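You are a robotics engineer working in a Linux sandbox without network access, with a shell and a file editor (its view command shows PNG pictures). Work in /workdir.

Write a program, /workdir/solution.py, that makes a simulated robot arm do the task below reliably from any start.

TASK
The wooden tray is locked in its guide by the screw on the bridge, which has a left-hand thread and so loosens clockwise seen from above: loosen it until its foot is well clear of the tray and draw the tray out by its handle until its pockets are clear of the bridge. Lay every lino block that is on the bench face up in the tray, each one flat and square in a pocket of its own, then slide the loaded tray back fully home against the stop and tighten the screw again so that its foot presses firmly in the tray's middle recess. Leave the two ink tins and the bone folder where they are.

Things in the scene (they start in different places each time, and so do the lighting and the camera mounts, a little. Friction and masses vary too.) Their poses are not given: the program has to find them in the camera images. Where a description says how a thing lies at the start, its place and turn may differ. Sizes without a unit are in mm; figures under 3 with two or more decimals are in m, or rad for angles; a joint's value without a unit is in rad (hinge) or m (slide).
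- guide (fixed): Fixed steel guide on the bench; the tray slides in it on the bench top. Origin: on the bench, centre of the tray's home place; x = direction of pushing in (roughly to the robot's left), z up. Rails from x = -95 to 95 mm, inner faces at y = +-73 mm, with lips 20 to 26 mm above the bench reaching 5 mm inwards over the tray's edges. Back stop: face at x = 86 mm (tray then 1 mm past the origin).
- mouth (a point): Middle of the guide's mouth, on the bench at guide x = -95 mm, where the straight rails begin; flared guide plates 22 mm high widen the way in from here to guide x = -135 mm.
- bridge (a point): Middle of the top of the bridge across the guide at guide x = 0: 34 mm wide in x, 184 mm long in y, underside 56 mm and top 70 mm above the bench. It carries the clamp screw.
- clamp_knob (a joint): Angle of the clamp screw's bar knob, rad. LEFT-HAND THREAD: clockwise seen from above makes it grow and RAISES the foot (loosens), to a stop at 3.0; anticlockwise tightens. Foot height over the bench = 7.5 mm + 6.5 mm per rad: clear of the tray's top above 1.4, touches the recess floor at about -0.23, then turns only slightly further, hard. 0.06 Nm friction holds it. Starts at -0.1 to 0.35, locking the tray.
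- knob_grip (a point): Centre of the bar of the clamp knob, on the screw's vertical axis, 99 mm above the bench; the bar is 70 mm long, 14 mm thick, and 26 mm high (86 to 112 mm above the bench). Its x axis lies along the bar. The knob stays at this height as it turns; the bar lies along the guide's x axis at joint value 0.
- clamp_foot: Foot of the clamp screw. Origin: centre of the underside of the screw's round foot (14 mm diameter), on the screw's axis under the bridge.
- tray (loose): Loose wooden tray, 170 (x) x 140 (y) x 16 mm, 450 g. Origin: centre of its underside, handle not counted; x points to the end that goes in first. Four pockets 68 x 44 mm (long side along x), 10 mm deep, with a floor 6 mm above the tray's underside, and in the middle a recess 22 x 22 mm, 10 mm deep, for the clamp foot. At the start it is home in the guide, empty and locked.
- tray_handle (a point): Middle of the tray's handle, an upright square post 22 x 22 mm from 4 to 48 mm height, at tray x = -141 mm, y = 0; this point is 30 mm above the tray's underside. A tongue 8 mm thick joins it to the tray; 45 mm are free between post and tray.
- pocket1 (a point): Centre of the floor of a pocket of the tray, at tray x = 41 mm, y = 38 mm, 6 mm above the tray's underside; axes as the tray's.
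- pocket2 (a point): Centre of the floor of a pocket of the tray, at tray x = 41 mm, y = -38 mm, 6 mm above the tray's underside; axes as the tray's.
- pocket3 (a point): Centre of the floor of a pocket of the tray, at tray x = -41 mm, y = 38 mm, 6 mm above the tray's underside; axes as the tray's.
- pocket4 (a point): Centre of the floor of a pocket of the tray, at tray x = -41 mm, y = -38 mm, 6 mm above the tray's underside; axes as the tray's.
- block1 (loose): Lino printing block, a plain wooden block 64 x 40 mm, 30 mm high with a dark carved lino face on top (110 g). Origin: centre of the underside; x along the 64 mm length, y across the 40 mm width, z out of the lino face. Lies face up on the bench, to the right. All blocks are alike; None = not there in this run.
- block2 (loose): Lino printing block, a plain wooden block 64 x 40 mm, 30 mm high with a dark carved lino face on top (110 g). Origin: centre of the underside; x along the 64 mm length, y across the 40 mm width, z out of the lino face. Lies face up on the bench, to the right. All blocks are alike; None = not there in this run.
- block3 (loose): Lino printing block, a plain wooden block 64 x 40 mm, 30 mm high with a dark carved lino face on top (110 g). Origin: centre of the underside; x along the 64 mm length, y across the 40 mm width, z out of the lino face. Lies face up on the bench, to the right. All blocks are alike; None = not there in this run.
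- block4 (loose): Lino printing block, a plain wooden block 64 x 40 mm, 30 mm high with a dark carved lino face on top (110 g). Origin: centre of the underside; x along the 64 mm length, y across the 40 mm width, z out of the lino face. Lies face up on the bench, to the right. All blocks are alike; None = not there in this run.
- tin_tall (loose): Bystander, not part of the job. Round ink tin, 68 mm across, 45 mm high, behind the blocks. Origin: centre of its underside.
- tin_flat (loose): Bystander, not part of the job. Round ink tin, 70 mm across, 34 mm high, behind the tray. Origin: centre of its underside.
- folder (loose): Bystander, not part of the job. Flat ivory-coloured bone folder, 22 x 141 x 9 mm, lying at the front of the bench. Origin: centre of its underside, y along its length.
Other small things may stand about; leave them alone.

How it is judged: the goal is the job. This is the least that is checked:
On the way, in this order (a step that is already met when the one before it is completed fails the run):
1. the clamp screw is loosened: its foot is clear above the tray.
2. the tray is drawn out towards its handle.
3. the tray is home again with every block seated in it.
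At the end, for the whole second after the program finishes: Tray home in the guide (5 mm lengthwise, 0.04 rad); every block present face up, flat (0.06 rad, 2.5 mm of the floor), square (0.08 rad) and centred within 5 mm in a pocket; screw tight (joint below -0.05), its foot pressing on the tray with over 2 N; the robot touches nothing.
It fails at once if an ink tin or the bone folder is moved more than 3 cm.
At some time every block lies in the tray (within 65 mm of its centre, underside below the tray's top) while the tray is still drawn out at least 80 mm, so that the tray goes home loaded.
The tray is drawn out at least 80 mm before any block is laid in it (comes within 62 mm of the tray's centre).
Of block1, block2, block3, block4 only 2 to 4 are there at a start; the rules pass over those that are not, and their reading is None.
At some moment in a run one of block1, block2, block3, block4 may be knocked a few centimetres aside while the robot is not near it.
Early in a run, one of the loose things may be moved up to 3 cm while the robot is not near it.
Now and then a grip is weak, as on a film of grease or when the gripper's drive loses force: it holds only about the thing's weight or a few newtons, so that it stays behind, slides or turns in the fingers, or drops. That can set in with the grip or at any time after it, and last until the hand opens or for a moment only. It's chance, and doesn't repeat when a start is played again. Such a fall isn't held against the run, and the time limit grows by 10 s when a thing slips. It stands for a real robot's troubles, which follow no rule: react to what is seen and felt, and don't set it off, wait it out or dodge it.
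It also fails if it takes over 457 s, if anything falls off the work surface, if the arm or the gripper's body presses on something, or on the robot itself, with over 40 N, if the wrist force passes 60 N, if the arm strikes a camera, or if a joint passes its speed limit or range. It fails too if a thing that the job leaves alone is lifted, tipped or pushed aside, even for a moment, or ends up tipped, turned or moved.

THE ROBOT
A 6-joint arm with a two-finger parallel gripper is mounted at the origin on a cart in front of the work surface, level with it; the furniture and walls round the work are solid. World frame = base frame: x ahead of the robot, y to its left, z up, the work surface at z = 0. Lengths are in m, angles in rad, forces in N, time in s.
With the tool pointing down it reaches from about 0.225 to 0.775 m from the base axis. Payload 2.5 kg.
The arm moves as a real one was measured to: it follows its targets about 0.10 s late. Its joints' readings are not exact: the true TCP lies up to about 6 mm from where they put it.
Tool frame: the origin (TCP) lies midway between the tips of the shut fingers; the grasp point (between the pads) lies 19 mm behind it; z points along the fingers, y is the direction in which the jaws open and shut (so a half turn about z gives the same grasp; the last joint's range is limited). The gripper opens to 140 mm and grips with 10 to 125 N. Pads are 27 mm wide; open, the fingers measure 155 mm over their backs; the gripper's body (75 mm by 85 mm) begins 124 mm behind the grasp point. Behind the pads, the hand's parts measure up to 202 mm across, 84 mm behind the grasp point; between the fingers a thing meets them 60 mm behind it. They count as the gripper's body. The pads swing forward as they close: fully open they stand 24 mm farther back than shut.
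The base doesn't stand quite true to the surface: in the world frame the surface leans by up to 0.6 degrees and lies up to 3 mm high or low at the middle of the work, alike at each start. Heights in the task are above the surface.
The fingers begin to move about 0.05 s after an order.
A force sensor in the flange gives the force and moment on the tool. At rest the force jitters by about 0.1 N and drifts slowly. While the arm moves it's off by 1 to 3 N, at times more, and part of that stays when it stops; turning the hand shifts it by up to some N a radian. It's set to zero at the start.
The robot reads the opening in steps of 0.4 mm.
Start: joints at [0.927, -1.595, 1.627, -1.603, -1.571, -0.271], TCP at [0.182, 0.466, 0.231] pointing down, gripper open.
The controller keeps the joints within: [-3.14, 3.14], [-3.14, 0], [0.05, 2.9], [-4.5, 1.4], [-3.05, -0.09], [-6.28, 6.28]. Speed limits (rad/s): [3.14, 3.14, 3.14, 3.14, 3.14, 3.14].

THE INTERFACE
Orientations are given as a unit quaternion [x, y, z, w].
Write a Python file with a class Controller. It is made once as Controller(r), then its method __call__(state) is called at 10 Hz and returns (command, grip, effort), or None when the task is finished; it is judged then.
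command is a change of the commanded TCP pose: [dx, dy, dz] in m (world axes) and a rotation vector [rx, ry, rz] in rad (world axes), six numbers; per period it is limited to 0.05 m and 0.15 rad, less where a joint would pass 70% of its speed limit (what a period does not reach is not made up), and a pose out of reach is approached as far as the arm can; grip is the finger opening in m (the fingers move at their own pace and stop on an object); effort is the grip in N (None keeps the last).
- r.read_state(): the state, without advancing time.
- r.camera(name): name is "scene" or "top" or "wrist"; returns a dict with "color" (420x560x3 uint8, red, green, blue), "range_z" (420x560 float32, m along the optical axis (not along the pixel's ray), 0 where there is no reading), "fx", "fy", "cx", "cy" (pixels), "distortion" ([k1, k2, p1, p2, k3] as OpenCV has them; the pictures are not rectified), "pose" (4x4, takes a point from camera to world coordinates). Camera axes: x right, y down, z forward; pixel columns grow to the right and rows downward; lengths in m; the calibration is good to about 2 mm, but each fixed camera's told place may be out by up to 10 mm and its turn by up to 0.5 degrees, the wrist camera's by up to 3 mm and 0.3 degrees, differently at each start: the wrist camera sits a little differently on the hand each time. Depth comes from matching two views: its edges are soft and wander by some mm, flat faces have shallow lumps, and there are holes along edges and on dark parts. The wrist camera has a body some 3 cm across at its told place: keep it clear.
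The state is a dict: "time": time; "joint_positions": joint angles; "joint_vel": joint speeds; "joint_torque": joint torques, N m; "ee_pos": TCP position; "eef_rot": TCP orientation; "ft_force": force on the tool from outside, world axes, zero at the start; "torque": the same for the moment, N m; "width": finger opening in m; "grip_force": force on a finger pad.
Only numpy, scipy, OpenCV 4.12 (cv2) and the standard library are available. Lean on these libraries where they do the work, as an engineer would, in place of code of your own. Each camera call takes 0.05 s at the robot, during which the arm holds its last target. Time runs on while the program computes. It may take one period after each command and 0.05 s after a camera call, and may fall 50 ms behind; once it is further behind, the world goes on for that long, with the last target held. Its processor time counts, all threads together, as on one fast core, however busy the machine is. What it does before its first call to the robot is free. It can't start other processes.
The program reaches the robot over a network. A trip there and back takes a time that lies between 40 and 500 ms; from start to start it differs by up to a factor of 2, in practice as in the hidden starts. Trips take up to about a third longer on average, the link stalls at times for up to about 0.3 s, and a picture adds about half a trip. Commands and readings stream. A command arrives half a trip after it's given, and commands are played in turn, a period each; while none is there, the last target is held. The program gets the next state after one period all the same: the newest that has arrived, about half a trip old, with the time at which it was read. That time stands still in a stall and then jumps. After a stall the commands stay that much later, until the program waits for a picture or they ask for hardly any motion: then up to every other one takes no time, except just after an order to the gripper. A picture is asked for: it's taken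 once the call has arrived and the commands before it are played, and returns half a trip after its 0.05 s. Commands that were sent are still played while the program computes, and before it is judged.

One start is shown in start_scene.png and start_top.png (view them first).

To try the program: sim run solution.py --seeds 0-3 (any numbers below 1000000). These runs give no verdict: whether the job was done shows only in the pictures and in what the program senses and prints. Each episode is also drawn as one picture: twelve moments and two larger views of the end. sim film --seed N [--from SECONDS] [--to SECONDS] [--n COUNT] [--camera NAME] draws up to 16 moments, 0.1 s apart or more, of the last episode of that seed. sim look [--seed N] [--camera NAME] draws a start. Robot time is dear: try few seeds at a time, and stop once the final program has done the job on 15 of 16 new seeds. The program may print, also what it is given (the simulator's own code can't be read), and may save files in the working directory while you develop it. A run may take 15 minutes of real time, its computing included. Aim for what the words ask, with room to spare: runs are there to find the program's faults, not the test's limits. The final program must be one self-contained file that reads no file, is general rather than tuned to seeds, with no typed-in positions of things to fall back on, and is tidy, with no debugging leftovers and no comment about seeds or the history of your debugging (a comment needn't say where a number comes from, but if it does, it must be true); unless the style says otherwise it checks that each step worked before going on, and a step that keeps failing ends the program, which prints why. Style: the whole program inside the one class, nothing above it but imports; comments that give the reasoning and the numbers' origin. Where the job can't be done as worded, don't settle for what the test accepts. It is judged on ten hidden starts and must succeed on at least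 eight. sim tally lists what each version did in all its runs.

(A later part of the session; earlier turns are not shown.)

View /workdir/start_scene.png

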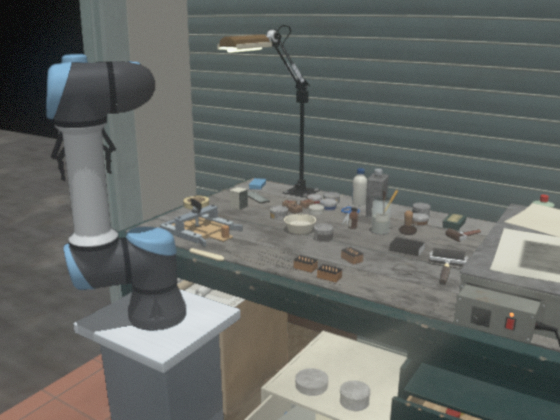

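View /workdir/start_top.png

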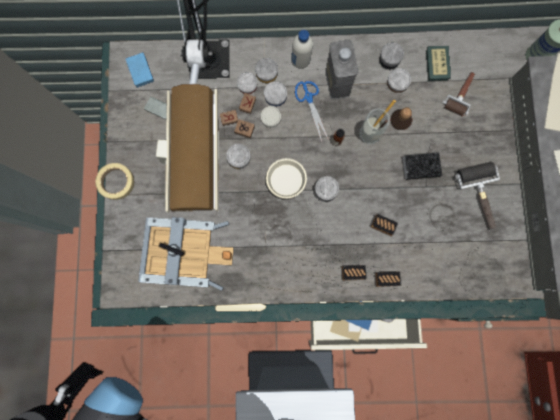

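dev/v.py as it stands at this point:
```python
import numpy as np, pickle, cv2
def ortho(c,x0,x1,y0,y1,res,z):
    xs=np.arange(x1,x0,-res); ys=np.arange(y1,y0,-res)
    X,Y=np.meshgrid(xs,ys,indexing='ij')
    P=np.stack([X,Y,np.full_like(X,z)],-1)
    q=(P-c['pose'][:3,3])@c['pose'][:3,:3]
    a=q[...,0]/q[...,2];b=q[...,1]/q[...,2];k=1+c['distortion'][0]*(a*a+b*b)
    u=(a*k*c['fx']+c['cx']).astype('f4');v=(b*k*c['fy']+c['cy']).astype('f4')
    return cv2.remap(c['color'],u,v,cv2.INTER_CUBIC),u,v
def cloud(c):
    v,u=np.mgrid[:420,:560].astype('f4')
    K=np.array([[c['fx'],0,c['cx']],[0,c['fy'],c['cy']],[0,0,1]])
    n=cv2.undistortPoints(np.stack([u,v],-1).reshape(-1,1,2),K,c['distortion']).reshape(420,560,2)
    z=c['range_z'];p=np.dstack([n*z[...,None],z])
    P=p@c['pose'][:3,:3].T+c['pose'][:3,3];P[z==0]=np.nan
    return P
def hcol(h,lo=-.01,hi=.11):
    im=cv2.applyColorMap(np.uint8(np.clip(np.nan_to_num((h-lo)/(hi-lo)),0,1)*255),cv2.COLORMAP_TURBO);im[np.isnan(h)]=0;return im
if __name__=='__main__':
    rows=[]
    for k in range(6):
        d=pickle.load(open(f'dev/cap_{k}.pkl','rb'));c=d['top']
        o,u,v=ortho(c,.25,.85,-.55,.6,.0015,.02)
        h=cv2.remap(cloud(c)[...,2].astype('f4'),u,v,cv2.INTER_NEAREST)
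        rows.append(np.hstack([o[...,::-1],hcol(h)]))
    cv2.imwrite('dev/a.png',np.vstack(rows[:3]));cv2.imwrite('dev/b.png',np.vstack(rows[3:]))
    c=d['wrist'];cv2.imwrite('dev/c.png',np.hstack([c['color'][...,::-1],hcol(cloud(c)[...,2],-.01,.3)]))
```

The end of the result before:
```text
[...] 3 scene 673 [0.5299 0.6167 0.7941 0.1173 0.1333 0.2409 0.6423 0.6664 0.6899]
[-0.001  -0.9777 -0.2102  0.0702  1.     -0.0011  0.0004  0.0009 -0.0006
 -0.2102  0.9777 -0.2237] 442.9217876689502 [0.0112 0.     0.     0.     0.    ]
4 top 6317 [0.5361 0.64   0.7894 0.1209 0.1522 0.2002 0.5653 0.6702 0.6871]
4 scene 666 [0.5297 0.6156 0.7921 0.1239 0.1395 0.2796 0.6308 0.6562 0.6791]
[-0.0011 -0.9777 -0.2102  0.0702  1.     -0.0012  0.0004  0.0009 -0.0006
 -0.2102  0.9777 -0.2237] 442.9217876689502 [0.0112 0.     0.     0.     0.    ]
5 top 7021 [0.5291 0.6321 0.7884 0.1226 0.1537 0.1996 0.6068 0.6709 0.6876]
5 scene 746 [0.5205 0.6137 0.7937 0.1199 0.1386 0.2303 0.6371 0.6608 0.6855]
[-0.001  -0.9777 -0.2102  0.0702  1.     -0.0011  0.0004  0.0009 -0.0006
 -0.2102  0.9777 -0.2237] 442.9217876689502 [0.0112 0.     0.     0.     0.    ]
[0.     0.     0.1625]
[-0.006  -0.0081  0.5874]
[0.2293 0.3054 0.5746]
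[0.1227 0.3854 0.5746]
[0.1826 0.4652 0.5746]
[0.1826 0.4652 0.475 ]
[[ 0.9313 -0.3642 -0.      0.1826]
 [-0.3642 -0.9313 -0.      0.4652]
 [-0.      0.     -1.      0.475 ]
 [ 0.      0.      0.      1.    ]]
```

```bash
cd /workdir; for s in $(seq 10 33); do sim look --seed $s --camera top; done | tail -2; ls pics | head -3
cat > dev/m.py <<'E'
import cv2,glob,numpy as np
f=sorted(glob.glob('pics/*top*'));ims=[cv2.imread(a) for a in f];print(ims[0].shape)
ims=[i[140:330,90:470] for i in ims][:24]
cv2.imwrite('dev/a.png',np.vstack([np.hstack(ims[i:i+4]) for i in range(0,24,4)]))
E
python3 dev/m.py
```

View /workdir/dev/a.png

```text
picture: /workdir/pics/look_23.png
picture: /workdir/pics/look_24.png
look_1.png
look_10.png
look_11.png
Traceback (most recent call last):
  File "/workdir/dev/m.py", line 2, in <module>
    f=sorted(glob.glob('pics/*top*'));ims=[cv2.imread(a) for a in f];print(ims[0].shape)
                                                                           ~~~^^^
IndexError: list index out of range
```

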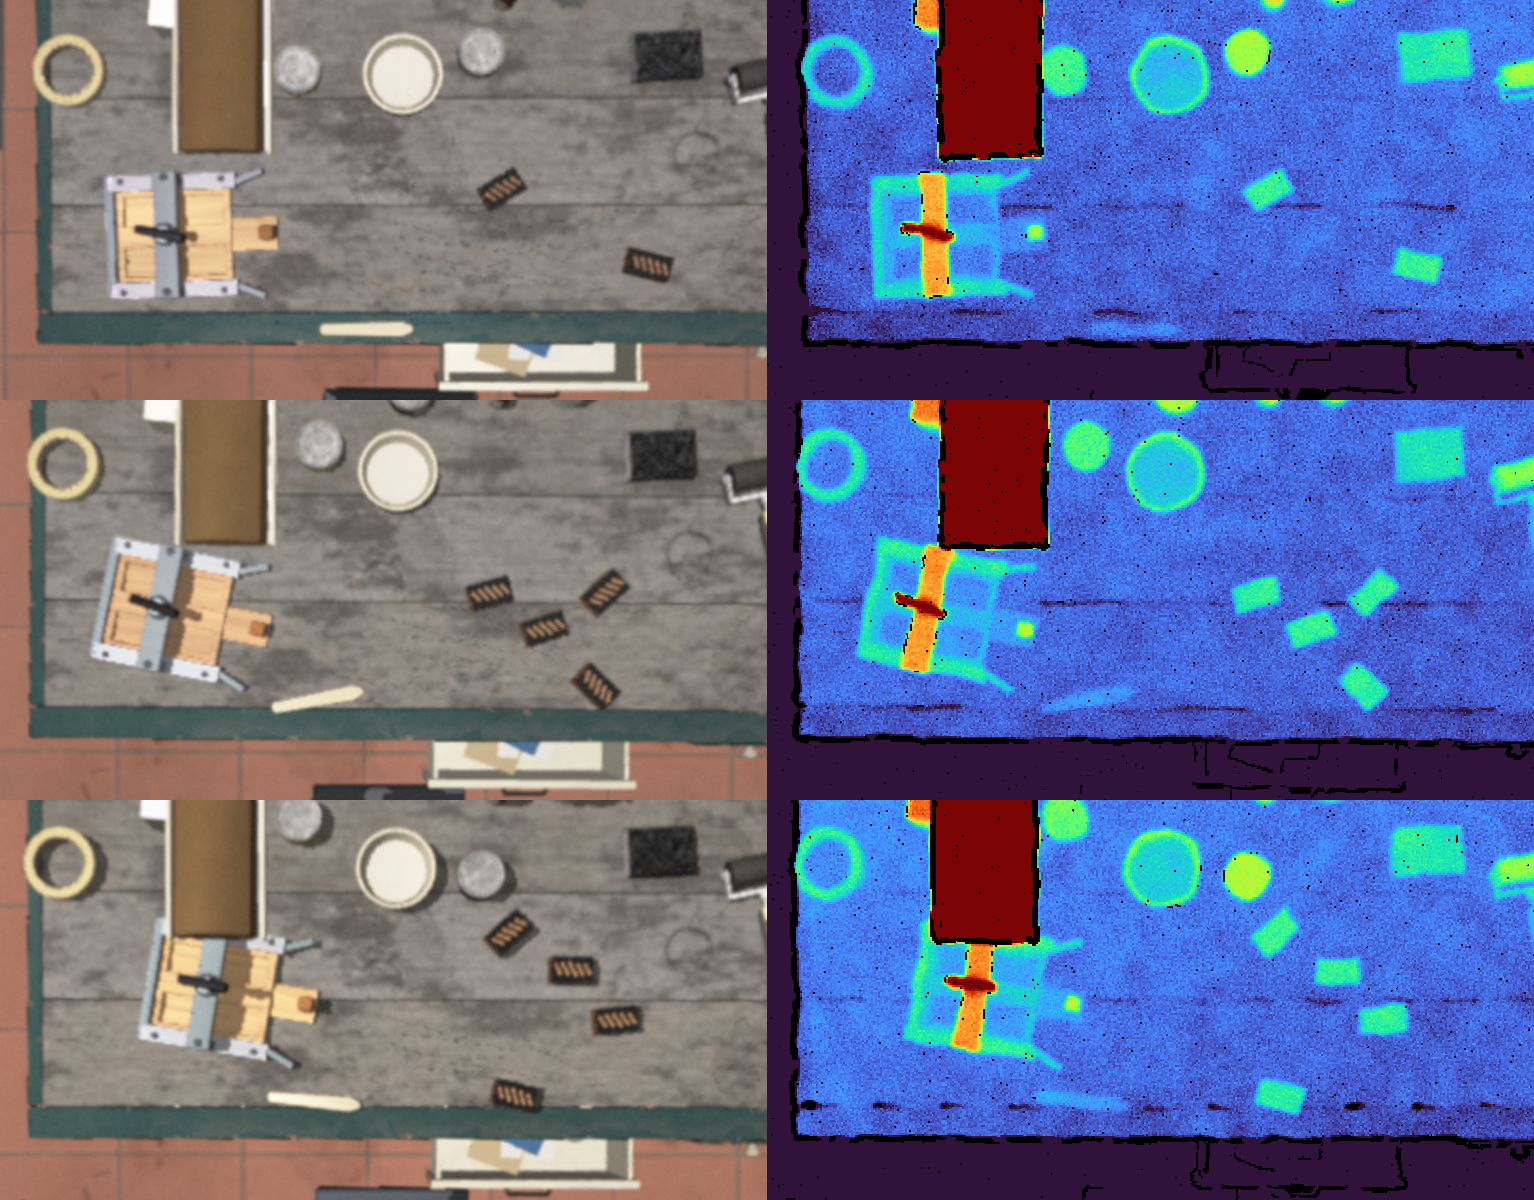

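```bash
cd /workdir; sed -i 's/\*top\*/look_*/' dev/m.py; python3 dev/m.py
```

View /workdir/dev/a.png

```text
(420, 560, 3)
```

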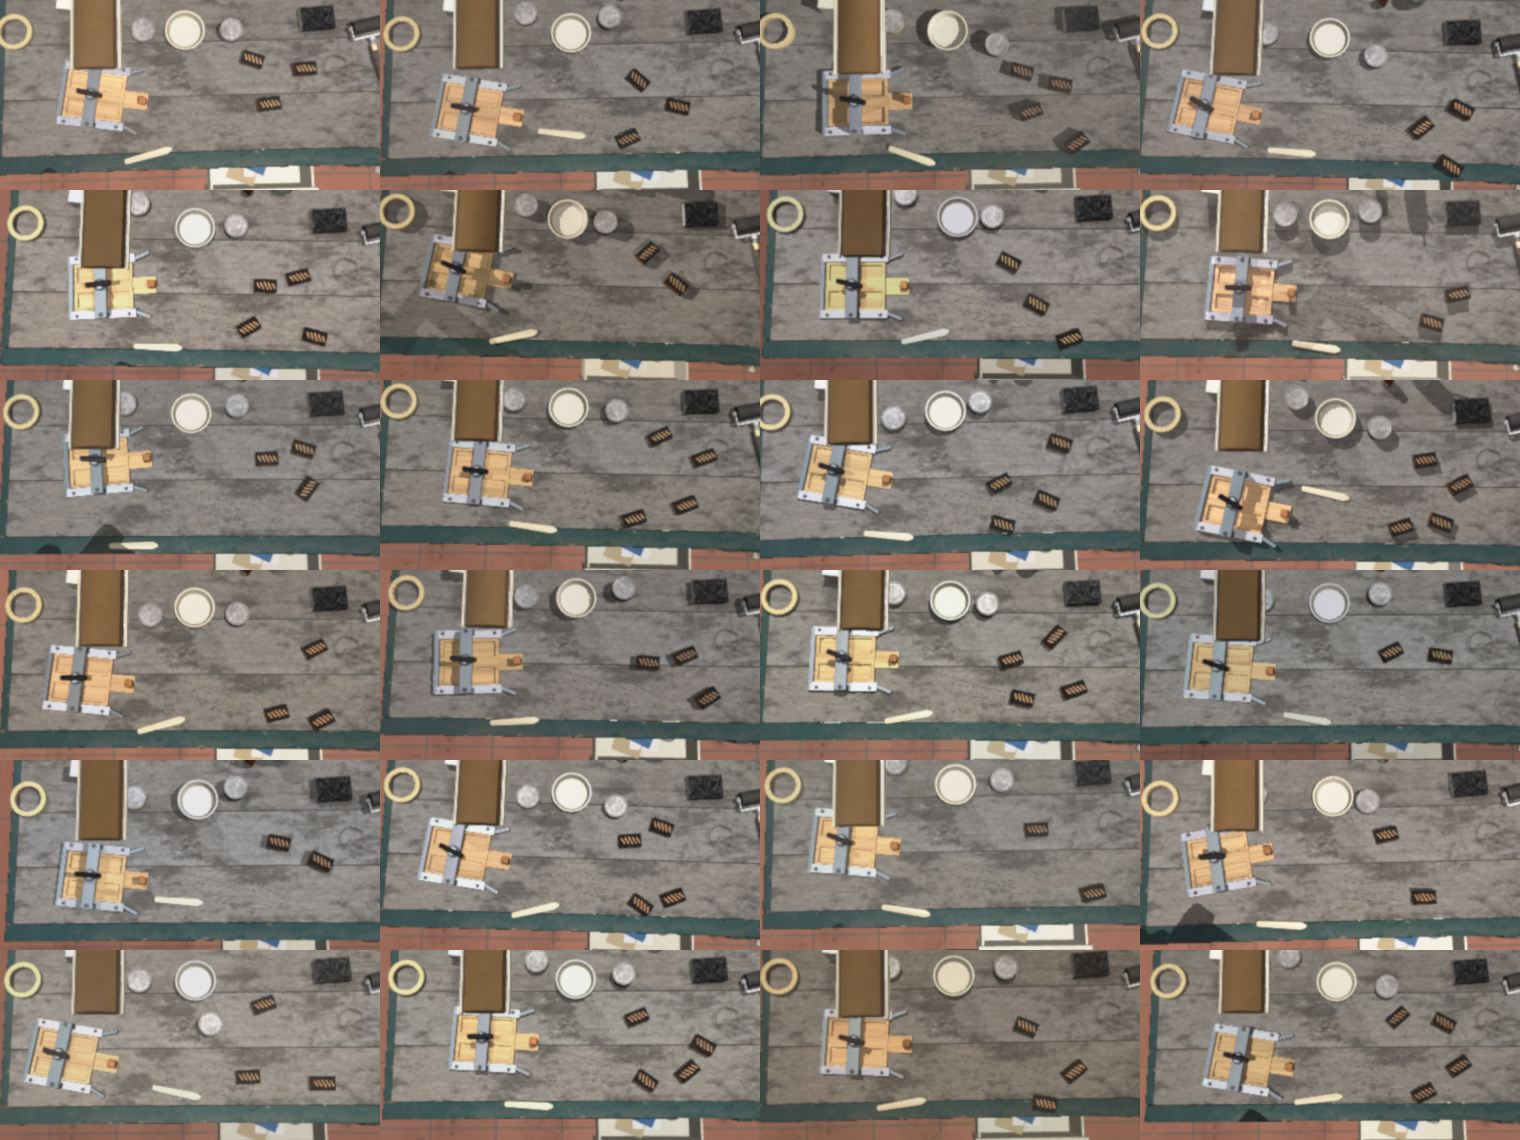

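```bash
cd /workdir; cat > dev/ex.py <<'E'
import numpy as np, pickle, cv2
from scipy.spatial.transform import Rotation as R
class Controller:
    def __init__(s,r): s.r=r; s.g=s.run(); s.w=.14; s.pics=[]; s.log=[]
    def __call__(s,st):
        s.st=st
        c=next(s.g,None); s.log.append((st,s.p.copy(),s.yaw,s.w)); return c
    def cloud(s,c):
        v,u=np.mgrid[:420,:560].astype('f4')
        K=np.array([[c['fx'],0,c['cx']],[0,c['fy'],c['cy']],[0,0,1]])
        n=cv2.undistortPoints(np.stack([u,v],-1).reshape(-1,1,2),K,c['distortion']).reshape(420,560,2)
        z=c['range_z'];p=np.dstack([n*z[...,None],z])
        return (p@c['pose'][:3,:3].T+c['pose'][:3,3])[z>0]
    def move(s,p,yaw):
        p=np.array(p);n=int(max(np.linalg.norm(p-s.p)/.02,abs(yaw-s.yaw)/.08,5));p0,y0=s.p,s.yaw
        for i in range(1,n+1):
            a=.5-.5*np.cos(np.pi*i/n);q=p0+a*(p-p0);y=y0+a*(yaw-y0)
            c=np.r_[q-s.p,0,0,y-s.yaw];s.p,s.yaw=q,y
            yield c,s.w,30
        for i in range(8): yield np.zeros(6),s.w,30
    def pic(s,n='wrist'):
        c=s.r.camera(n);c['st']=s.r.read_state();c['cmd']=(s.p,s.yaw);s.pics.append(c);return c
    def run(s):
        s.p=s.st['ee_pos'].copy();m=R.from_quat(s.st['eef_rot']).as_matrix();s.yaw=np.arctan2(m[1,0],m[0,0])
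        P=s.cloud(s.pic('top'))
        k=np.median(P[(P[:,2]>.085)&(P[:,2]<.13)&(P[:,0]>.4)&(P[:,0]<.7)&(P[:,1]>.15)&(P[:,1]<.55)],0)
        B=P[(P[:,2]>.02)&(P[:,2]<.05)&(P[:,0]>.35)&(P[:,0]<.66)&(P[:,1]>-.45)&(P[:,1]<-.15)];b=B[np.argsort(B[:,0])[len(B)//8]]
        yield from s.move(s.p*[1,1,0]+[0,0,.18],s.yaw)
        for y in (1.57,0,-1.57):
            yield from s.move([k[0],k[1],.14],y);s.pic()
        for z in (.14,.08):
            yield from s.move([k[0],k[1]-.1,z],-1.57);s.pic()
        s.w=.04
        yield from s.move(s.p,s.yaw);yield from s.move(s.p,s.yaw);s.pic();s.pic('scene')
        s.w=0
        yield from s.move(s.p,s.yaw);s.pic()
        s.w=.14
        yield from s.move([b[0],b[1],.08],-1.57);s.pic();s.pic('top')
        pickle.dump((s.pics,s.log),open('/workdir/dev/ex_%d.pkl'%(k[0]*1000),'wb'));print(k)
E
sim run dev/ex.py --seeds 19; sim run dev/ex.py --seeds 23
cat > dev/e.py <<'E'
from v import *
import glob
np.set_printoptions(precision=2,suppress=True,linewidth=150)
for f,o in zip(sorted(glob.glob('dev/ex_*')),'ab'):
    pics,log=pickle.load(open(f,'rb'))
    W=[p for p in pics if p['fx']<450]
    a=[W[i]['color'][...,::-1] for i in (0,4,7,2,5,6)];h=[hcol(cloud(W[i])[...,2],-.01,z) for i,z in ((0,.12),(4,.05),(7,.05))]
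    cv2.imwrite(f'dev/{o}.png',np.vstack([np.hstack(a[:3]),np.hstack(h),np.hstack(a[3:])]))
for st,p,y,w in log[:50]: print(round(st['time'],2),(st['ee_pos']-p)*1e3,st['ft_force'],st['torque'],abs(st['joint_vel']).max().round(3))
for c in pics: print(c['st']['time'],(c['st']['ee_pos']-c['cmd'][0])*1e3,c['st']['ft_force'],c['st']['torque'],c['st']['width'],c['st']['grip_force'])
print([round(l[0]['width']*1e3,1) for l in log if l[3]<.1])
E
python3 dev/e.py
```

View /workdir/dev/a.png

View /workdir/dev/b.png

```text
seed 19: ran (27.76 s, 0.05 s of it while the program computed)
  peaks (forces smoothed over 0.04 s; joint_speed as a share of its limit): {'wrist_N': 2.63, 'joint_speed': 0.41}
  printed:
    [0.52242434 0.30808201 0.10237454]
seed 19 drawn, picture: /workdir/pics/film_7_19.png
1 run
seed 23: ran (29.67 s)
  peaks (forces smoothed over 0.04 s; joint_speed as a share of its limit): {'wrist_N': 2.64, 'joint_speed': 0.41}
  printed:
    [0.57767935 0.30435787 0.10255376]
seed 23 drawn, picture: /workdir/pics/film_8_23.png
1 run
0.0 [0.   0.   4.89] [0. 0. 0.] [-0. -0.  0.] 0.002
0.65 [-0.   -0.01 17.7 ] [-0.08 -0.06 -0.17] [-0.01 -0.01  0.01] 0.003
0.73 [ 0.01 -0.01 33.52] [-0.05 -0.    0.05] [ 0.  0. -0.] 0.003
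0.83 [ 0.01 -0.   46.31] [-0.18  0.11  0.12] [ 0.01 -0.    0.  ] 0.003
0.93 [ 0.01 -0.01 51.21] [ 0.05 -0.02  0.16] [ 0.01 -0.    0.  ] 0.002
1.03 [ 0.   0.  51.2] [ 0.03  0.09 -0.1 ] [-0.    0.01  0.01] 0.003
1.11 [ 0.07  0.08 50.72] [-0.38  0.08  0.63] [ 0.   -0.    0.01] 0.066
1.21 [ 0.15  0.2  46.13] [-0.03 -0.07  1.37] [-0.01  0.01 -0.  ] 0.22
1.31 [ 0.16  0.22 34.9 ] [-0.4   0.53  1.57] [0.01 0.01 0.01] 0.348
1.46 [ 0.03  0.03 13.26] [-0.16 -0.62  0.51] [ 0.02 -0.    0.01] 0.334
1.55 [-0.1  -0.15  4.19] [ 0.21 -0.29  0.51] [ 0.01  0.02 -0.02] 0.178
1.65 [-0.09 -0.12  0.46] [-0.44  0.56  0.04] [ 0.01  0.01 -0.02] 0.038
1.74 [-0.01 -0.05  0.03] [-0.2   0.57  0.35] [ 0.01  0.01 -0.01] 0.008
1.82 [-2.21  0.88  0.22] [-0.23  0.47  0.45] [ 0.    0.02 -0.02] 0.002
1.93 [-8.78  3.58  0.89] [-0.42  0.45  0.42] [ 0.    0.01 -0.02] 0.001
2.03 [-19.58   7.99   1.99] [-0.14  0.3   0.55] [ 0.01  0.03 -0.01] 0.002
2.13 [-34.36  14.02   3.49] [-0.1   0.54  0.25] [ 0.01  0.01 -0.  ] 0.002
2.27 [-52.79  21.53   5.35] [-0.38  0.34  0.52] [ 0.01  0.02 -0.01] 0.003
2.37 [-74.47  30.37   7.53] [-0.12  0.62  0.38] [ 0.01  0.01 -0.01] 0.002
2.47 [-98.43  40.14   9.97] [-0.32  0.92  0.37] [ 0.03  0.05 -0.  ] 0.042
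2.57 [-122.35   49.91   12.4 ] [-0.58  0.42  0.12] [0.05 0.08 0.01] 0.146
2.66 [-144.64   59.03   14.66] [-0.71  1.16 -0.49] [ 0.03  0.08 -0.01] 0.267
2.76 [-163.34   66.7    16.55] [-0.55  0.7   0.59] [ 0.03  0.09 -0.01] 0.39
2.85 [-179.75   73.44   18.22] [-0.9   1.14  0.43] [ 0.03  0.08 -0.  ] 0.493
2.95 [-191.09   78.14   19.38] [-0.84  1.   -0.15] [ 0.02  0.09 -0.02] 0.589
3.05 [-198.19   81.1    20.06] [-1.2   1.02 -0.06] [ 0.01  0.07 -0.02] 0.672
3.06 [-222.91   91.19   22.55] [-1.22  0.88  0.4 ] [ 0.03  0.06 -0.02] 0.675
3.15 [-225.26   92.21   22.84] [-1.92  0.67  0.14] [ 0.02  0.05 -0.01] 0.728
3.25 [-223.08   91.19   22.53] [-1.61  1.1   0.39] [-0.01  0.09 -0.05] 0.567
3.45 [-189.44   77.71   19.29] [-1.15  1.75 -0.66] [-0.01  0.04 -0.03] 0.768
3.52 [-182.24   74.8    18.57] [-1.4   2.36 -0.23] [ 0.01  0.01 -0.05] 0.764
3.62 [-163.67   67.21   16.69] [-0.97  1.11  0.43] [ 0.01 -0.01 -0.04] 0.728
3.73 [-139.05   57.1    14.19] [-1.5   0.78  0.16] [-0.02 -0.04 -0.06] 0.675
3.83 [-113.78   46.74   11.62] [-1.07  1.74  0.55] [ 0.   -0.04 -0.05] 0.617
3.97 [-80.14  32.91   8.18] [-1.03  1.15 -0.9 ] [-0.04 -0.06 -0.07] 0.514
4.07 [-57.92  23.78   5.88] [-0.99  1.07  0.4 ] [-0.04 -0.07 -0.06] 0.44
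4.15 [-41.75  17.13   4.24] [-0.08  1.65  0.77] [-0.03 -0.09 -0.06] 0.373
4.22 [-30.63  12.54   3.06] [-0.72  3.16 -0.64] [-0.02 -0.06 -0.07] 0.325
4.32 [-16.97   6.9    1.65] [-1.43  2.    0.24] [-0.03 -0.04 -0.07] 0.238
4.46 [-4.57  1.79  0.44] [-1.36  1.99 -0.16] [-0.06 -0.12 -0.09] 0.118
4.56 [-0.94  0.28 -0.03] [-1.09  2.53 -0.02] [-0.04 -0.06 -0.09] 0.044
4.62 [-0.17  0.01 -0.08] [-1.22  2.87  0.32] [-0.01 -0.01 -0.1 ] 0.014
4.72 [-0.01 -0.03 -0.05] [-1.48  2.81  0.49] [ 0.    0.02 -0.09] 0.002
5.67 [-0.   -0.02 -0.01] [-1.72  2.64  0.23] [ 0.02  0.   -0.09] 0.002
5.78 [ 0. -0. -0.] [-1.44  2.78  0.34] [ 0.01 -0.   -0.09] 0.002
5.88 [ 0. -0. -0.] [-1.58  2.46  0.23] [ 0.    0.02 -0.08] 0.002
5.98 [0.   0.   0.01] [-1.55  2.72  0.27] [-0.    0.01 -0.08] 0.002
6.08 [ 0.01 -0.01  0.  ] [-1.6   2.81  0.27] [-0.01  0.01 -0.1 ] 0.002
6.22 [-0.   -0.   -0.02] [-1.49  2.72  0.3 ] [-0.    0.   -0.09] 0.034
6.32 [-0.  0.  0.] [-0.98  2.58  0.18] [-0.02  0.01 -0.08] 0.165
0.55 [ 0.01 -0.01 -0.  ] [ 0.1  -0.06  0.04] [-0.01 -0.01 -0.  ] 0.13986 0.0
5.5917 [-0.   -0.   -0.01] [-1.66  2.47  0.42] [ 0.    0.01 -0.09] 0.13986 0.0
9.1083 [-0.01 -0.01 -0.02] [-2.79 -6.37  0.09] [ 0.05 -0.01  0.08] 0.13986 0.0
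12.6083 [ 0.   -0.   -0.01] [-11.58  -5.28  -0.31] [ 0.06 -0.05 -0.22] 0.13986 0.0
14.6333 [ 0.  0. -0.] [-11.7   -5.47  -0.2 ] [ 0.04 -0.04 -0.22] 0.13986 0.0
16.7333 [ 0.01 -0.01 -0.  ] [-11.6   -5.51   0.03] [ 0.04 -0.06 -0.24] 0.13986 0.0
20.2 [ 0.01 -0.01 -0.  ] [-11.59  -5.5    0.25] [ 0.05 -0.06 -0.22] 0.040068 0.0
20.975 [ 0.01 -0.01  0.  ] [-11.39  -5.57   0.14] [ 0.05 -0.07 -0.24] 0.040068 0.0
23.1167 [-0.01 -0.   -0.  ] [-11.5   -5.49   0.3 ] [ 0.04 -0.07 -0.22] 0.0 0.0
27.3917 [-0.01 -0.   -0.01] [-11.72  -4.99   0.07] [ 0.06 -0.06 -0.22] 0.13986 0.0
28.125 [ 0.01 -0.01  0.01] [-11.66  -4.97   0.06] [ 0.04 -0.07 -0.22] 0.13986 0.0
[139.9, 139.9, 139.9, 139.9, 139.9, 139.9, 139.1, 128.1, 105.1, 80.1, 46.9, 40.1, 40.1, 40.1, 40.1, 40.1, 40.1, 40.1, 40.1, 40.1, 40.1, 40.1, 40.1, 40.1, 40.1, 40.1, 40.1, 40.1, 40.1, 40.1, 40.1, 40.1, 35.9, 0.4, 0.0, 0.0, 0.0, 0.0, 0.0]
```

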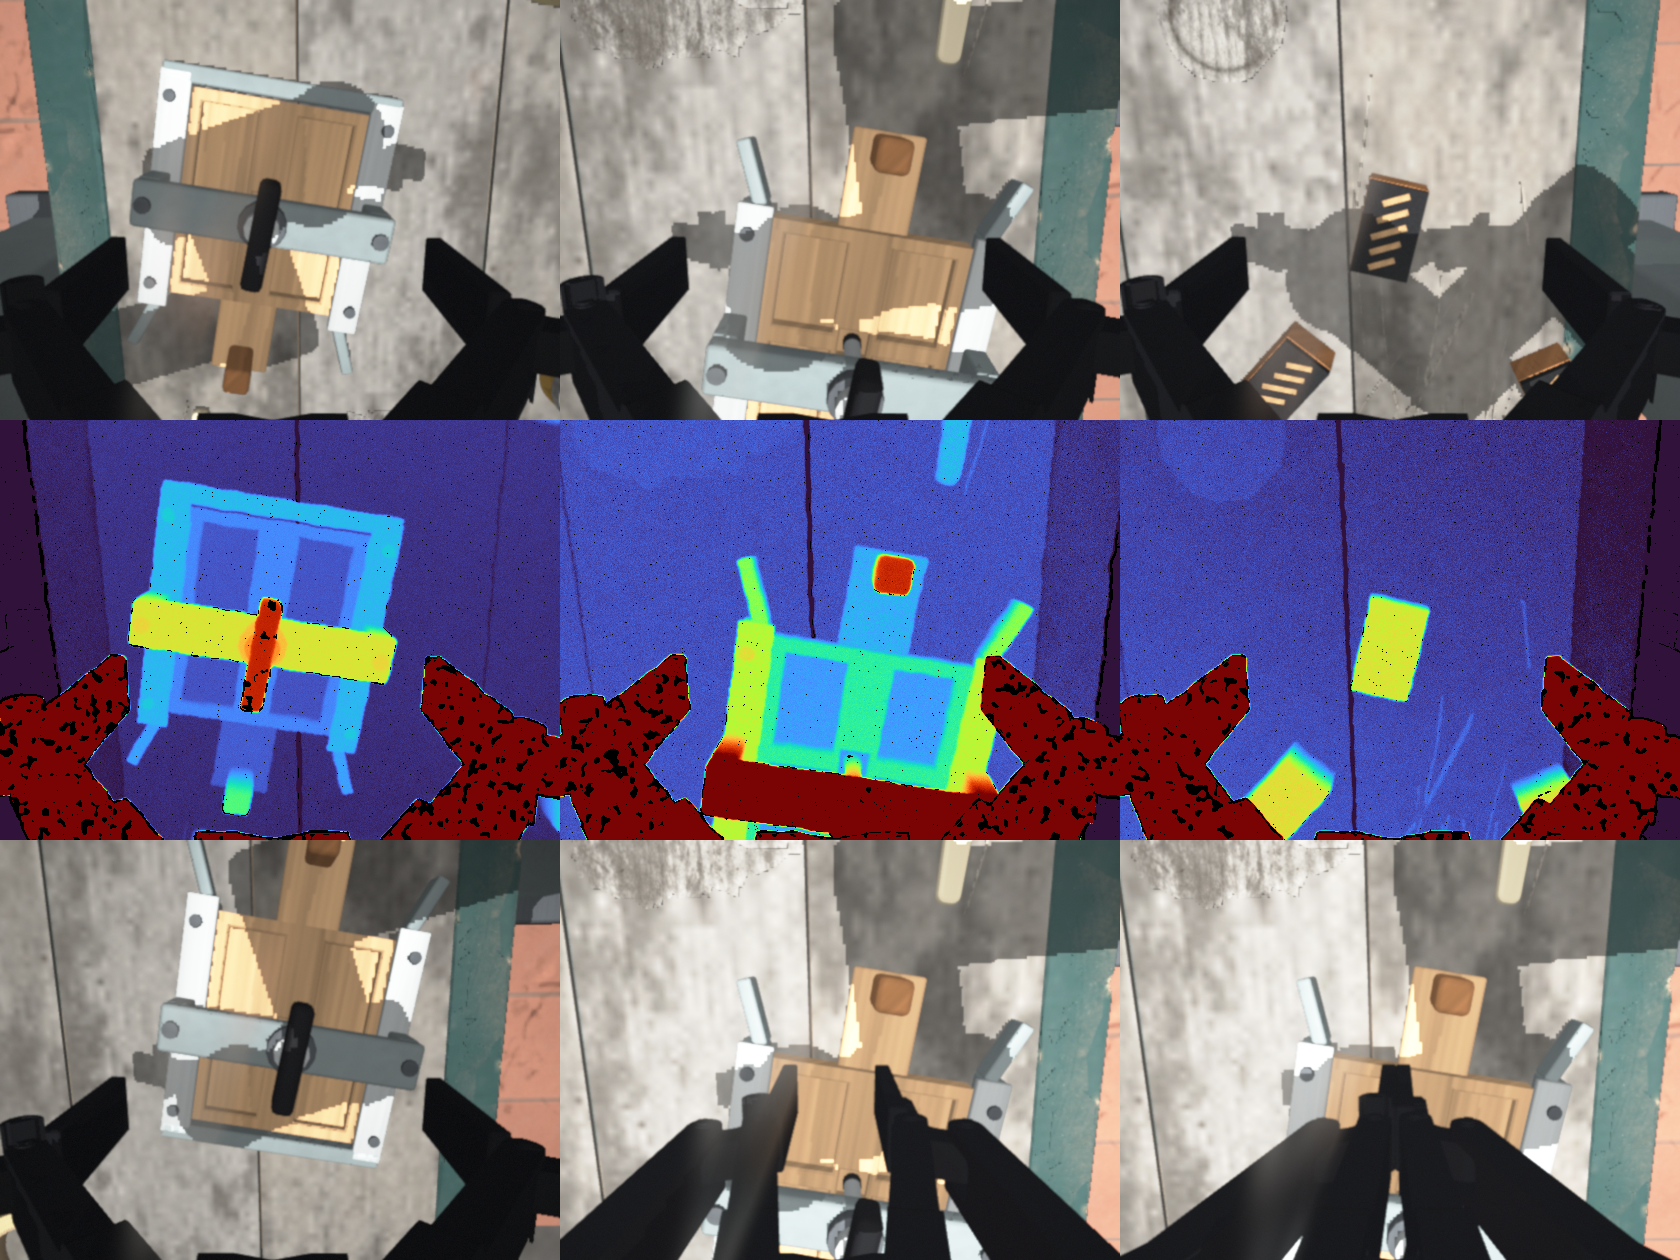

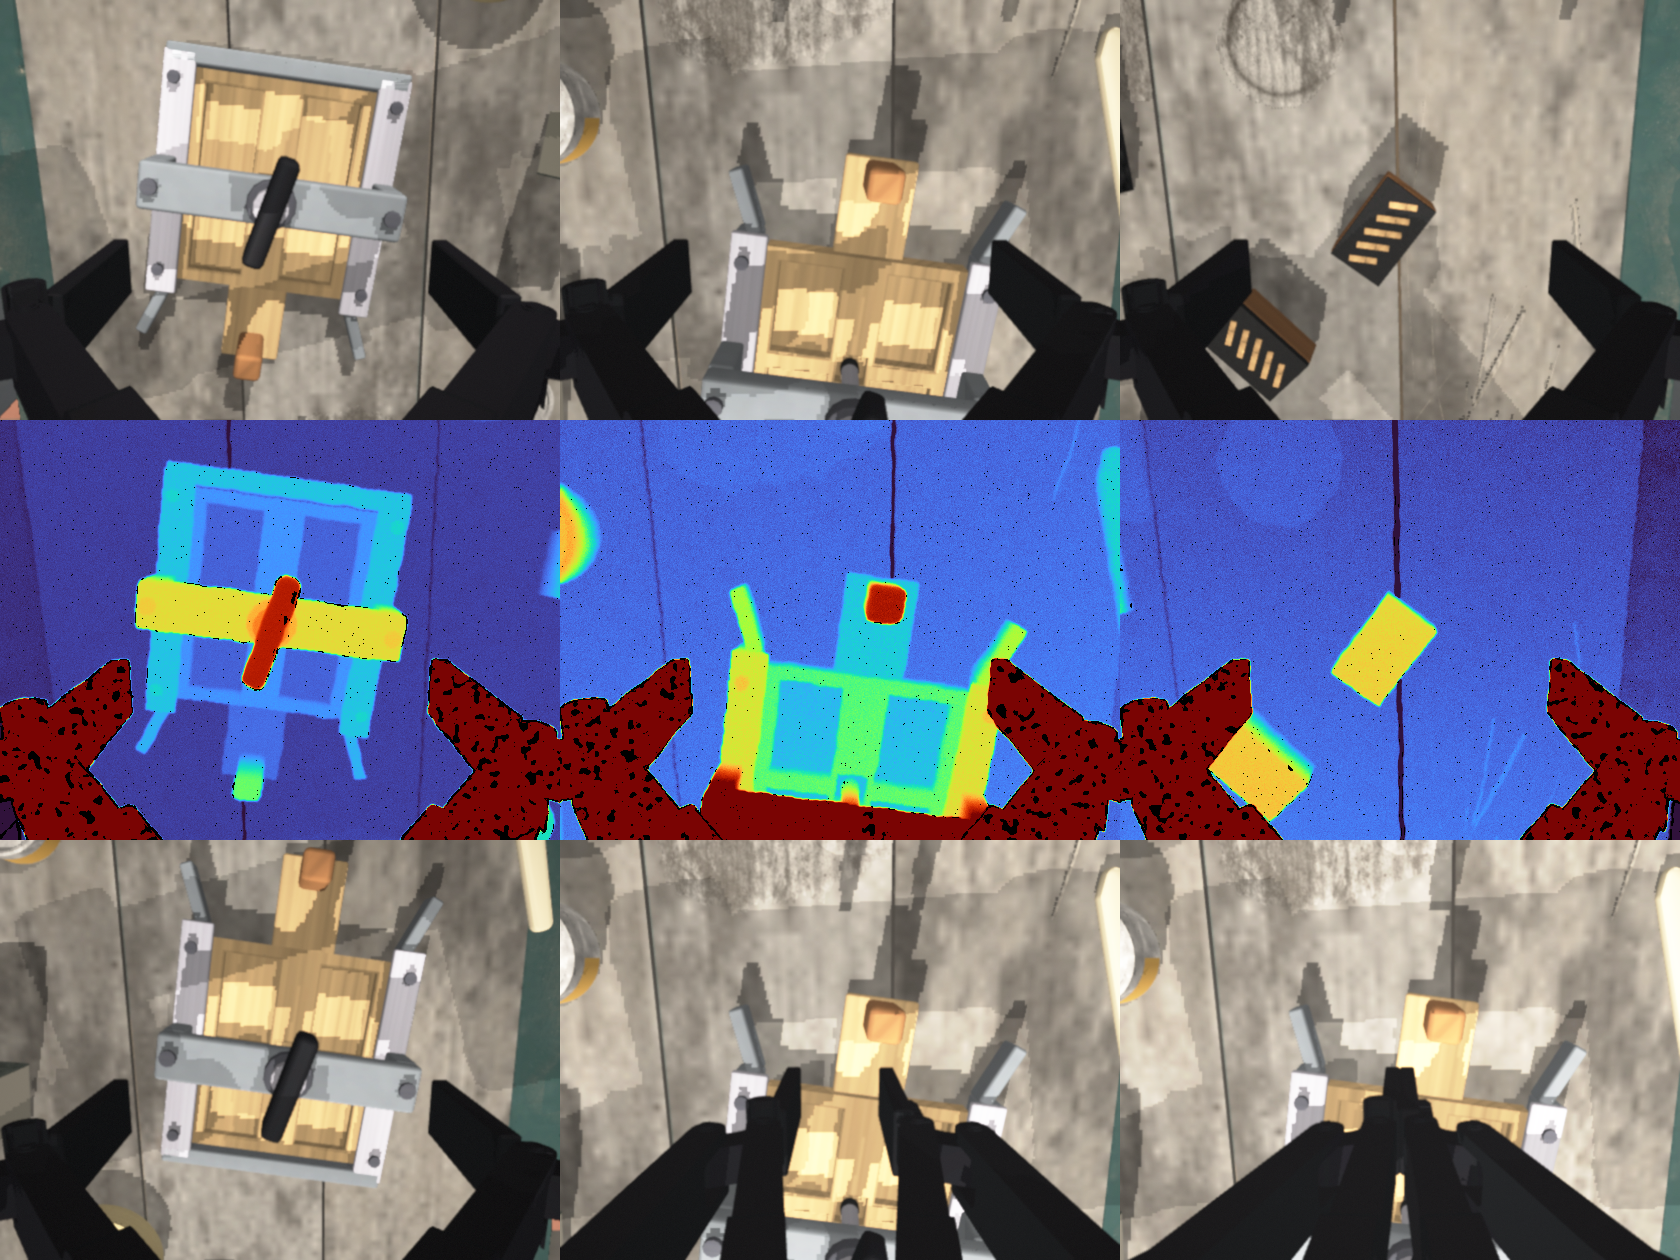

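```bash
cd /workdir; cat > dev/p.py <<'E'
from v import *
import glob,time
from scipy.optimize import least_squares
np.set_printoptions(precision=2,suppress=True,linewidth=170)
def plane(P):
    q=P[::5,::5].reshape(-1,3);q=q[abs(q[:,2])<.02];A=np.c_[q[:,:2],np.ones(len(q))];c=np.array([0,0,np.median(q[:,2])])
    for t in(.006,.004,.002,.0015,.001):
        m=abs(A@c-q[:,2])<t;c=np.linalg.lstsq(A[m],q[m,2],rcond=None)[0]
    return c
def outline(P,H,eye,lev,top):
    out=[]
    for a,b in((np.s_[1:],np.s_[:-1]),(np.s_[:,1:],np.s_[:,:-1])):
        m=((H[a]-lev)*(H[b]-lev)<0)&(np.maximum(H[a],H[b])<top+.003)
        t=((lev-H[a][m])/(H[b][m]-H[a][m]))[:,None];out.append(P[a][m]*(1-t)+P[b][m]*t)
    p=np.vstack(out);q=p+(eye-p)*((top-lev)/(eye[2]-p[:,2]))[:,None]
    return p[:,:2],q[:,:2]
def loc(p,x):
    c,s=np.cos(x[2]),np.sin(x[2]);return (p-x[:2])@np.array([[c,-s],[s,c]])
def box(p,a,b): return np.maximum(abs(p[...,0])-a,abs(p[...,1])-b)
def pock(p): return -box(abs(p)-[.041,.038],.034,.022)
def fit(o,sd,x,g=(.008,.003)):
    x=np.r_[x[:3],0]
    for t in g:
        f=lambda x,p,q:np.minimum(sd(loc(p,x)),sd(loc(q,x)))-x[3]
        m=abs(f(x,*o))<t;r=least_squares(f,x,args=(o[0][m],o[1][m]),loss='soft_l1',f_scale=.0005,x_scale=[1,1,20,1]);x=r.x
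    return x,m.sum(),r.fun.std()*1e3
ims=[]
for f in sorted(glob.glob('dev/ex_*')):
    pics,log=pickle.load(open(f,'rb'));W=[p for p in pics if p['fx']<450];g=None
    for i,c in enumerate(W):
        P=cloud(c);pl=plane(P);H=P[...,2]-P[...,:2]@pl[:2]-pl[2];eye=c['pose'][:3,3]
        print(i,'plane',pl[:2]*1e3,round((pl@[*c['cmd'][0][:2],1])*1e3,2))
        if g is None:
            (x,y),(a,b),an=cv2.minAreaRect((P[(abs(H-.07)<.002)&(np.linalg.norm(P[...,:2]-c['cmd'][0][:2],axis=2)<.11)][:,:2]*1e3).astype('f4'))
            an=np.radians(an)+(np.pi/2 if a>b else 0);g=np.array([x/1e3,y/1e3,an%np.pi])
        if i<7:
            L=loc(P[...,:2],g)
            for n,lev,top,sd in(('bridge',.06,.07,lambda p:box(p,.017,.092)),('pock',.011,.016,pock),('rim',.008,.016,lambda p:box(p,.085,.09)),('post',.03,.048,lambda p:box(p+[.141,0],.011,.011)),('knob',.099,.112,lambda p:box(p,.035,.007))):
                try:x,k,s=fit(outline(P,H,eye,lev,top),sd,g)
                except Exception: continue
                if n=='bridge' and i==0:g=x[:3]
                print('   ',n,x*1e3,k,round(s,2),'h',np.median(H[(sd(L)<0)&(abs(H-top)<.004)]).round(4))
            if i in(3,0):
                im=np.full((480,760),np.nan);m=(H<.12);q=L[m];u=((q[:,0]+.27)*2000).astype(int);v=((.12-q[:,1])*2000).astype(int);k=(u>0)&(u<759)&(v>0)&(v<479)
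                for du in(0,1):
                    for dv in(0,1): im[v[k]+dv,u[k]+du]=H[m][k]
                ims.append(hcol(im,-.003,.035));print('    tongue',np.nanmedian(H[box(L+[.105,0],.01,.01)<0]),np.percentile(L[(abs(H-.008)<.002)&(box(L+[.13,0],.04,.04)<0)],[.3,99.7],axis=0).ravel()*1e3)
        else:
            m=(abs(H-.03)<.003)&(np.linalg.norm(P[...,:2]-c['cmd'][0][:2],axis=2)<.06)
            (x,y),(a,b),an=cv2.minAreaRect((P[m][:,:2]*1e3).astype('f4'));an=np.radians(an)+(np.pi/2 if a<b else 0)
            print(x,y,a,b,an,np.median(H[m]))
            for lev in(.015,.024):
                x_,k,s=fit(outline(P,H,eye,lev,.03),lambda p:box(p,.032,.02),[x/1e3,y/1e3,an]);print(x_*1e3,k,s)
cv2.imwrite('dev/a.png',np.vstack([np.hstack(ims[:2]),np.hstack(ims[2:])]))
E
python3 dev/p.py 2>&1 | grep -v -i warn
```

View /workdir/dev/a.png

```text
  return _methods._mean(a, axis=axis, dtype=dtype,
  ret = ret.dtype.type(ret / rcount)
0 plane [0.75 5.56] -4.71
    bridge [ 512.35  303.55 1409.6    -0.99] 540 0.35 h 0.0707
    pock [ 512.09  302.87 1409.53    0.15] 999 0.82 h 0.0167
    rim [ 512.88  299.68 1412.75    3.58] 806 1.3 h 0.0167
    post [ 503.51  304.1  1473.63   -0.54] 102 0.45 h nan
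    knob [ 512.57  303.47 1369.69   -0.62] 241 0.47 h 0.1124
    tongue 0.008599474532256422 [-150.76  -31.05  -90.05   39.89]
1 plane [5.6  2.93] -4.8
    bridge [ 512.81  303.07 1408.7    -0.73] 471 0.38 h 0.0708
    pock [ 512.68  302.41 1406.82    0.02] 887 0.58 h 0.0168
    rim [ 510.89  306.39 1410.61    5.5 ] 668 1.23 h 0.0168
    post [ 515.11  303.04 1392.93   -0.99] 63 0.64 h 0.0486
    knob [ 513.9   302.89 1373.08   -0.92] 277 0.4 h 0.1124
2 plane [1.3  2.06] -4.78
    bridge [ 513.03  302.04 1405.74   -0.92] 584 0.48 h 0.0708
    pock [ 511.88  301.61 1409.03    0.25] 980 0.81 h 0.0168
    rim [ 512.81  306.27 1411.08    5.09] 580 0.98 h 0.0168
    post [ 506.86  303.14 1449.43   -0.39] 76 0.47 h 0.0486
    knob [ 512.83  301.81 1366.96   -0.55] 235 0.53 h 0.1125
3 plane [1.37 0.28] -4.91
    bridge [ 511.58  303.32 1408.91   -1.32] 525 0.51 h 0.071
    pock [ 510.79  302.62 1408.18   -0.01] 872 0.48 h 0.0169
    rim [ 510.91  307.1  1406.92    5.3 ] 530 1.21 h 0.0168
    post [ 517.62  300.65 1360.5    -0.66] 115 0.41 h 0.0484
    knob [ 511.76  303.04 1366.68   -0.67] 215 0.37 h 0.1126
    tongue 0.2937766286048743 [-154.92  -23.03  -90.16   26.42]
4 plane [ 2.95 -1.68] -5.02
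    bridge [ 511.77  303.26 1406.41   -0.97] 488 0.51 h 0.0712
    pock [ 510.78  303.07 1408.77    0.11] 924 0.55 h 0.0172
    rim [ 511.1   307.69 1402.12    5.7 ] 445 1.22 h 0.0171
    post [ 508.73  302.78 1425.91   -0.59] 142 0.43 h 0.0485
    knob [ 512.69  302.37 1327.8    -0.65] 139 0.58 h 0.1126
5 plane [ 3.69 -3.26] -5.17
    bridge [ 507.62  303.92 1410.5    -1.11] 191 0.64 h 0.0716
    pock [ 510.76  303.04 1411.19    0.14] 454 0.68 h 0.0173
    rim [ 511.21  307.71 1402.8     5.56] 402 0.98 h 0.0174
    post [ 510.49  302.46 1412.28   -0.65] 139 0.32 h 0.0486
    knob [ 512.44  303.03 1342.03   -0.57] 136 0.54 h 0.1129
6 plane [ 3.68 -2.9 ] -5.15
    bridge [ 493.43  301.38 1564.88   -0.73] 25 0.84 h 0.0718
    pock [ 511.03  302.02 1402.68    0.37] 270 0.53 h 0.0171
    rim [ 510.76  307.71 1406.06    5.73] 433 0.96 h 0.0172
    post [ 508.52  302.69 1427.62   -0.52] 144 0.34 h 0.0485
    knob [ 509.85  287.12 1626.43    1.51] 36 0.78 h nan
7 plane [6.22 8.51] -6.0
512.3403930664062 -296.92730712890625 63.83095169067383 38.622947692871094 1.336824309225985 0.030590661058033597
[ 512.61 -297.14 1342.85   -0.43] 325 0.2516434473196076
[ 512.5  -297.39 1341.14   -0.89] 351 0.32185733451575094
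0 plane [1.81 0.01] -1.91
    bridge [ 573.61  315.   1432.67   -0.89] 559 0.44 h 0.0706
    pock [ 573.44  314.46 1431.72    0.04] 904 0.51 h 0.0165
    rim [ 574.07  315.87 1431.27    5.16] 608 1.27 h 0.0165
    post [ 573.53  314.83 1433.58   -0.63] 115 0.55 h 0.0482
    knob [ 574.11  315.27 1213.44   -0.48] 288 0.63 h 0.1123
    tongue 0.008606962445661738 [-162.62  -27.53  -95.94   23.11]
1 plane [-4.07  1.29] -1.85
    bridge [ 571.59  313.11 1433.01   -0.8 ] 507 0.42 h 0.0706
    pock [ 570.31  313.06 1430.73    0.09] 927 0.55 h 0.0165
    rim [ 568.99  317.17 1432.45    5.41] 708 1.22 h 0.0164
    post [ 577.46  312.84 1385.78   -0.75] 87 0.58 h 0.048
    knob [ 572.29  313.15 1208.96   -0.95] 246 0.41 h 0.1121
2 plane [-2.88  6.76] -1.91
    bridge [ 570.52  315.73 1431.16   -0.99] 540 0.41 h 0.0706
    pock [ 568.93  316.17 1430.72    0.04] 993 0.59 h 0.0165
    rim [ 567.63  320.33 1424.61    7.31] 478 1.46 h 0.0165
    post [ 569.49  316.85 1430.33   -0.55] 130 0.32 h 0.0484
    knob [ 570.2   315.13 1204.59   -0.75] 285 0.51 h 0.1122
3 plane [-2.47  7.03] -2.05
    bridge [ 568.89  316.54 1429.57   -1.26] 542 0.53 h 0.0707
    pock [ 567.46  317.05 1434.38   -0.2 ] 895 0.54 h 0.0166
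    rim [ 567.85  318.62 1427.2     5.17] 582 1.38 h 0.0166
    post [ 574.16  314.9  1384.59   -0.79] 121 0.41 h 0.0481
    knob [ 569.    315.82 1206.52   -0.72] 177 0.34 h 0.1122
    tongue 0.008507176669209901 [-152.87  -17.9   -90.1    31.04]
4 plane [-2.63  6.54] -2.0
    bridge [ 550.38  340.88 1428.48   20.78] 391 0.43 h 0.0706
    pock [ 567.73  316.62 1429.48   -0.09] 969 0.64 h 0.0166
    rim [ 540.36  361.64 1393.03   42.39] 572 1.55 h 0.0166
    post [ 572.42  315.48 1399.68   -0.55] 146 0.36 h 0.0483
    knob [ 579.05  304.79 1166.71    0.91] 41 1.82 h 0.1098
5 plane [-2.73  7.06] -1.97
    bridge [ 564.7   321.66 1430.89    3.99] 214 0.54 h 0.0706
    pock [ 567.72  316.45 1428.32   -0.1 ] 479 0.71 h 0.0165
    rim [ 552.14  347.41 1384.28   29.85] 415 1.36 h 0.0165
    post [ 569.26  316.13 1424.3    -0.63] 154 0.38 h 0.0483
    knob [606.44 277.06 445.37  10.92] 74 1.56 h 0.1088
6 plane [-2.74  7.26] -1.94
    bridge [ 575.84  343.85 2073.85   22.96] 32 1.47 h 0.0705
    pock [ 568.3   316.09 1423.11    0.24] 161 0.77 h 0.0164
    rim [ 543.13  355.11 1425.75   35.88] 449 1.69 h 0.0165
    post [ 568.87  316.13 1426.52   -0.6 ] 145 0.42 h 0.0482
    knob [ 577.88  310.24 1494.31   -1.98] 27 0.35 h 0.1125
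7 plane [ 3.15 13.35] -3.46
551.0773315429688 -312.1267395019531 63.60437774658203 39.42755889892578 0.9221813793562533 0.030529993868436335
[ 551.11 -312.23  923.85   -0.35] 412 0.2262782130162384
[ 551.05 -312.54  925.1    -0.68] 411 0.2226660458504193
```

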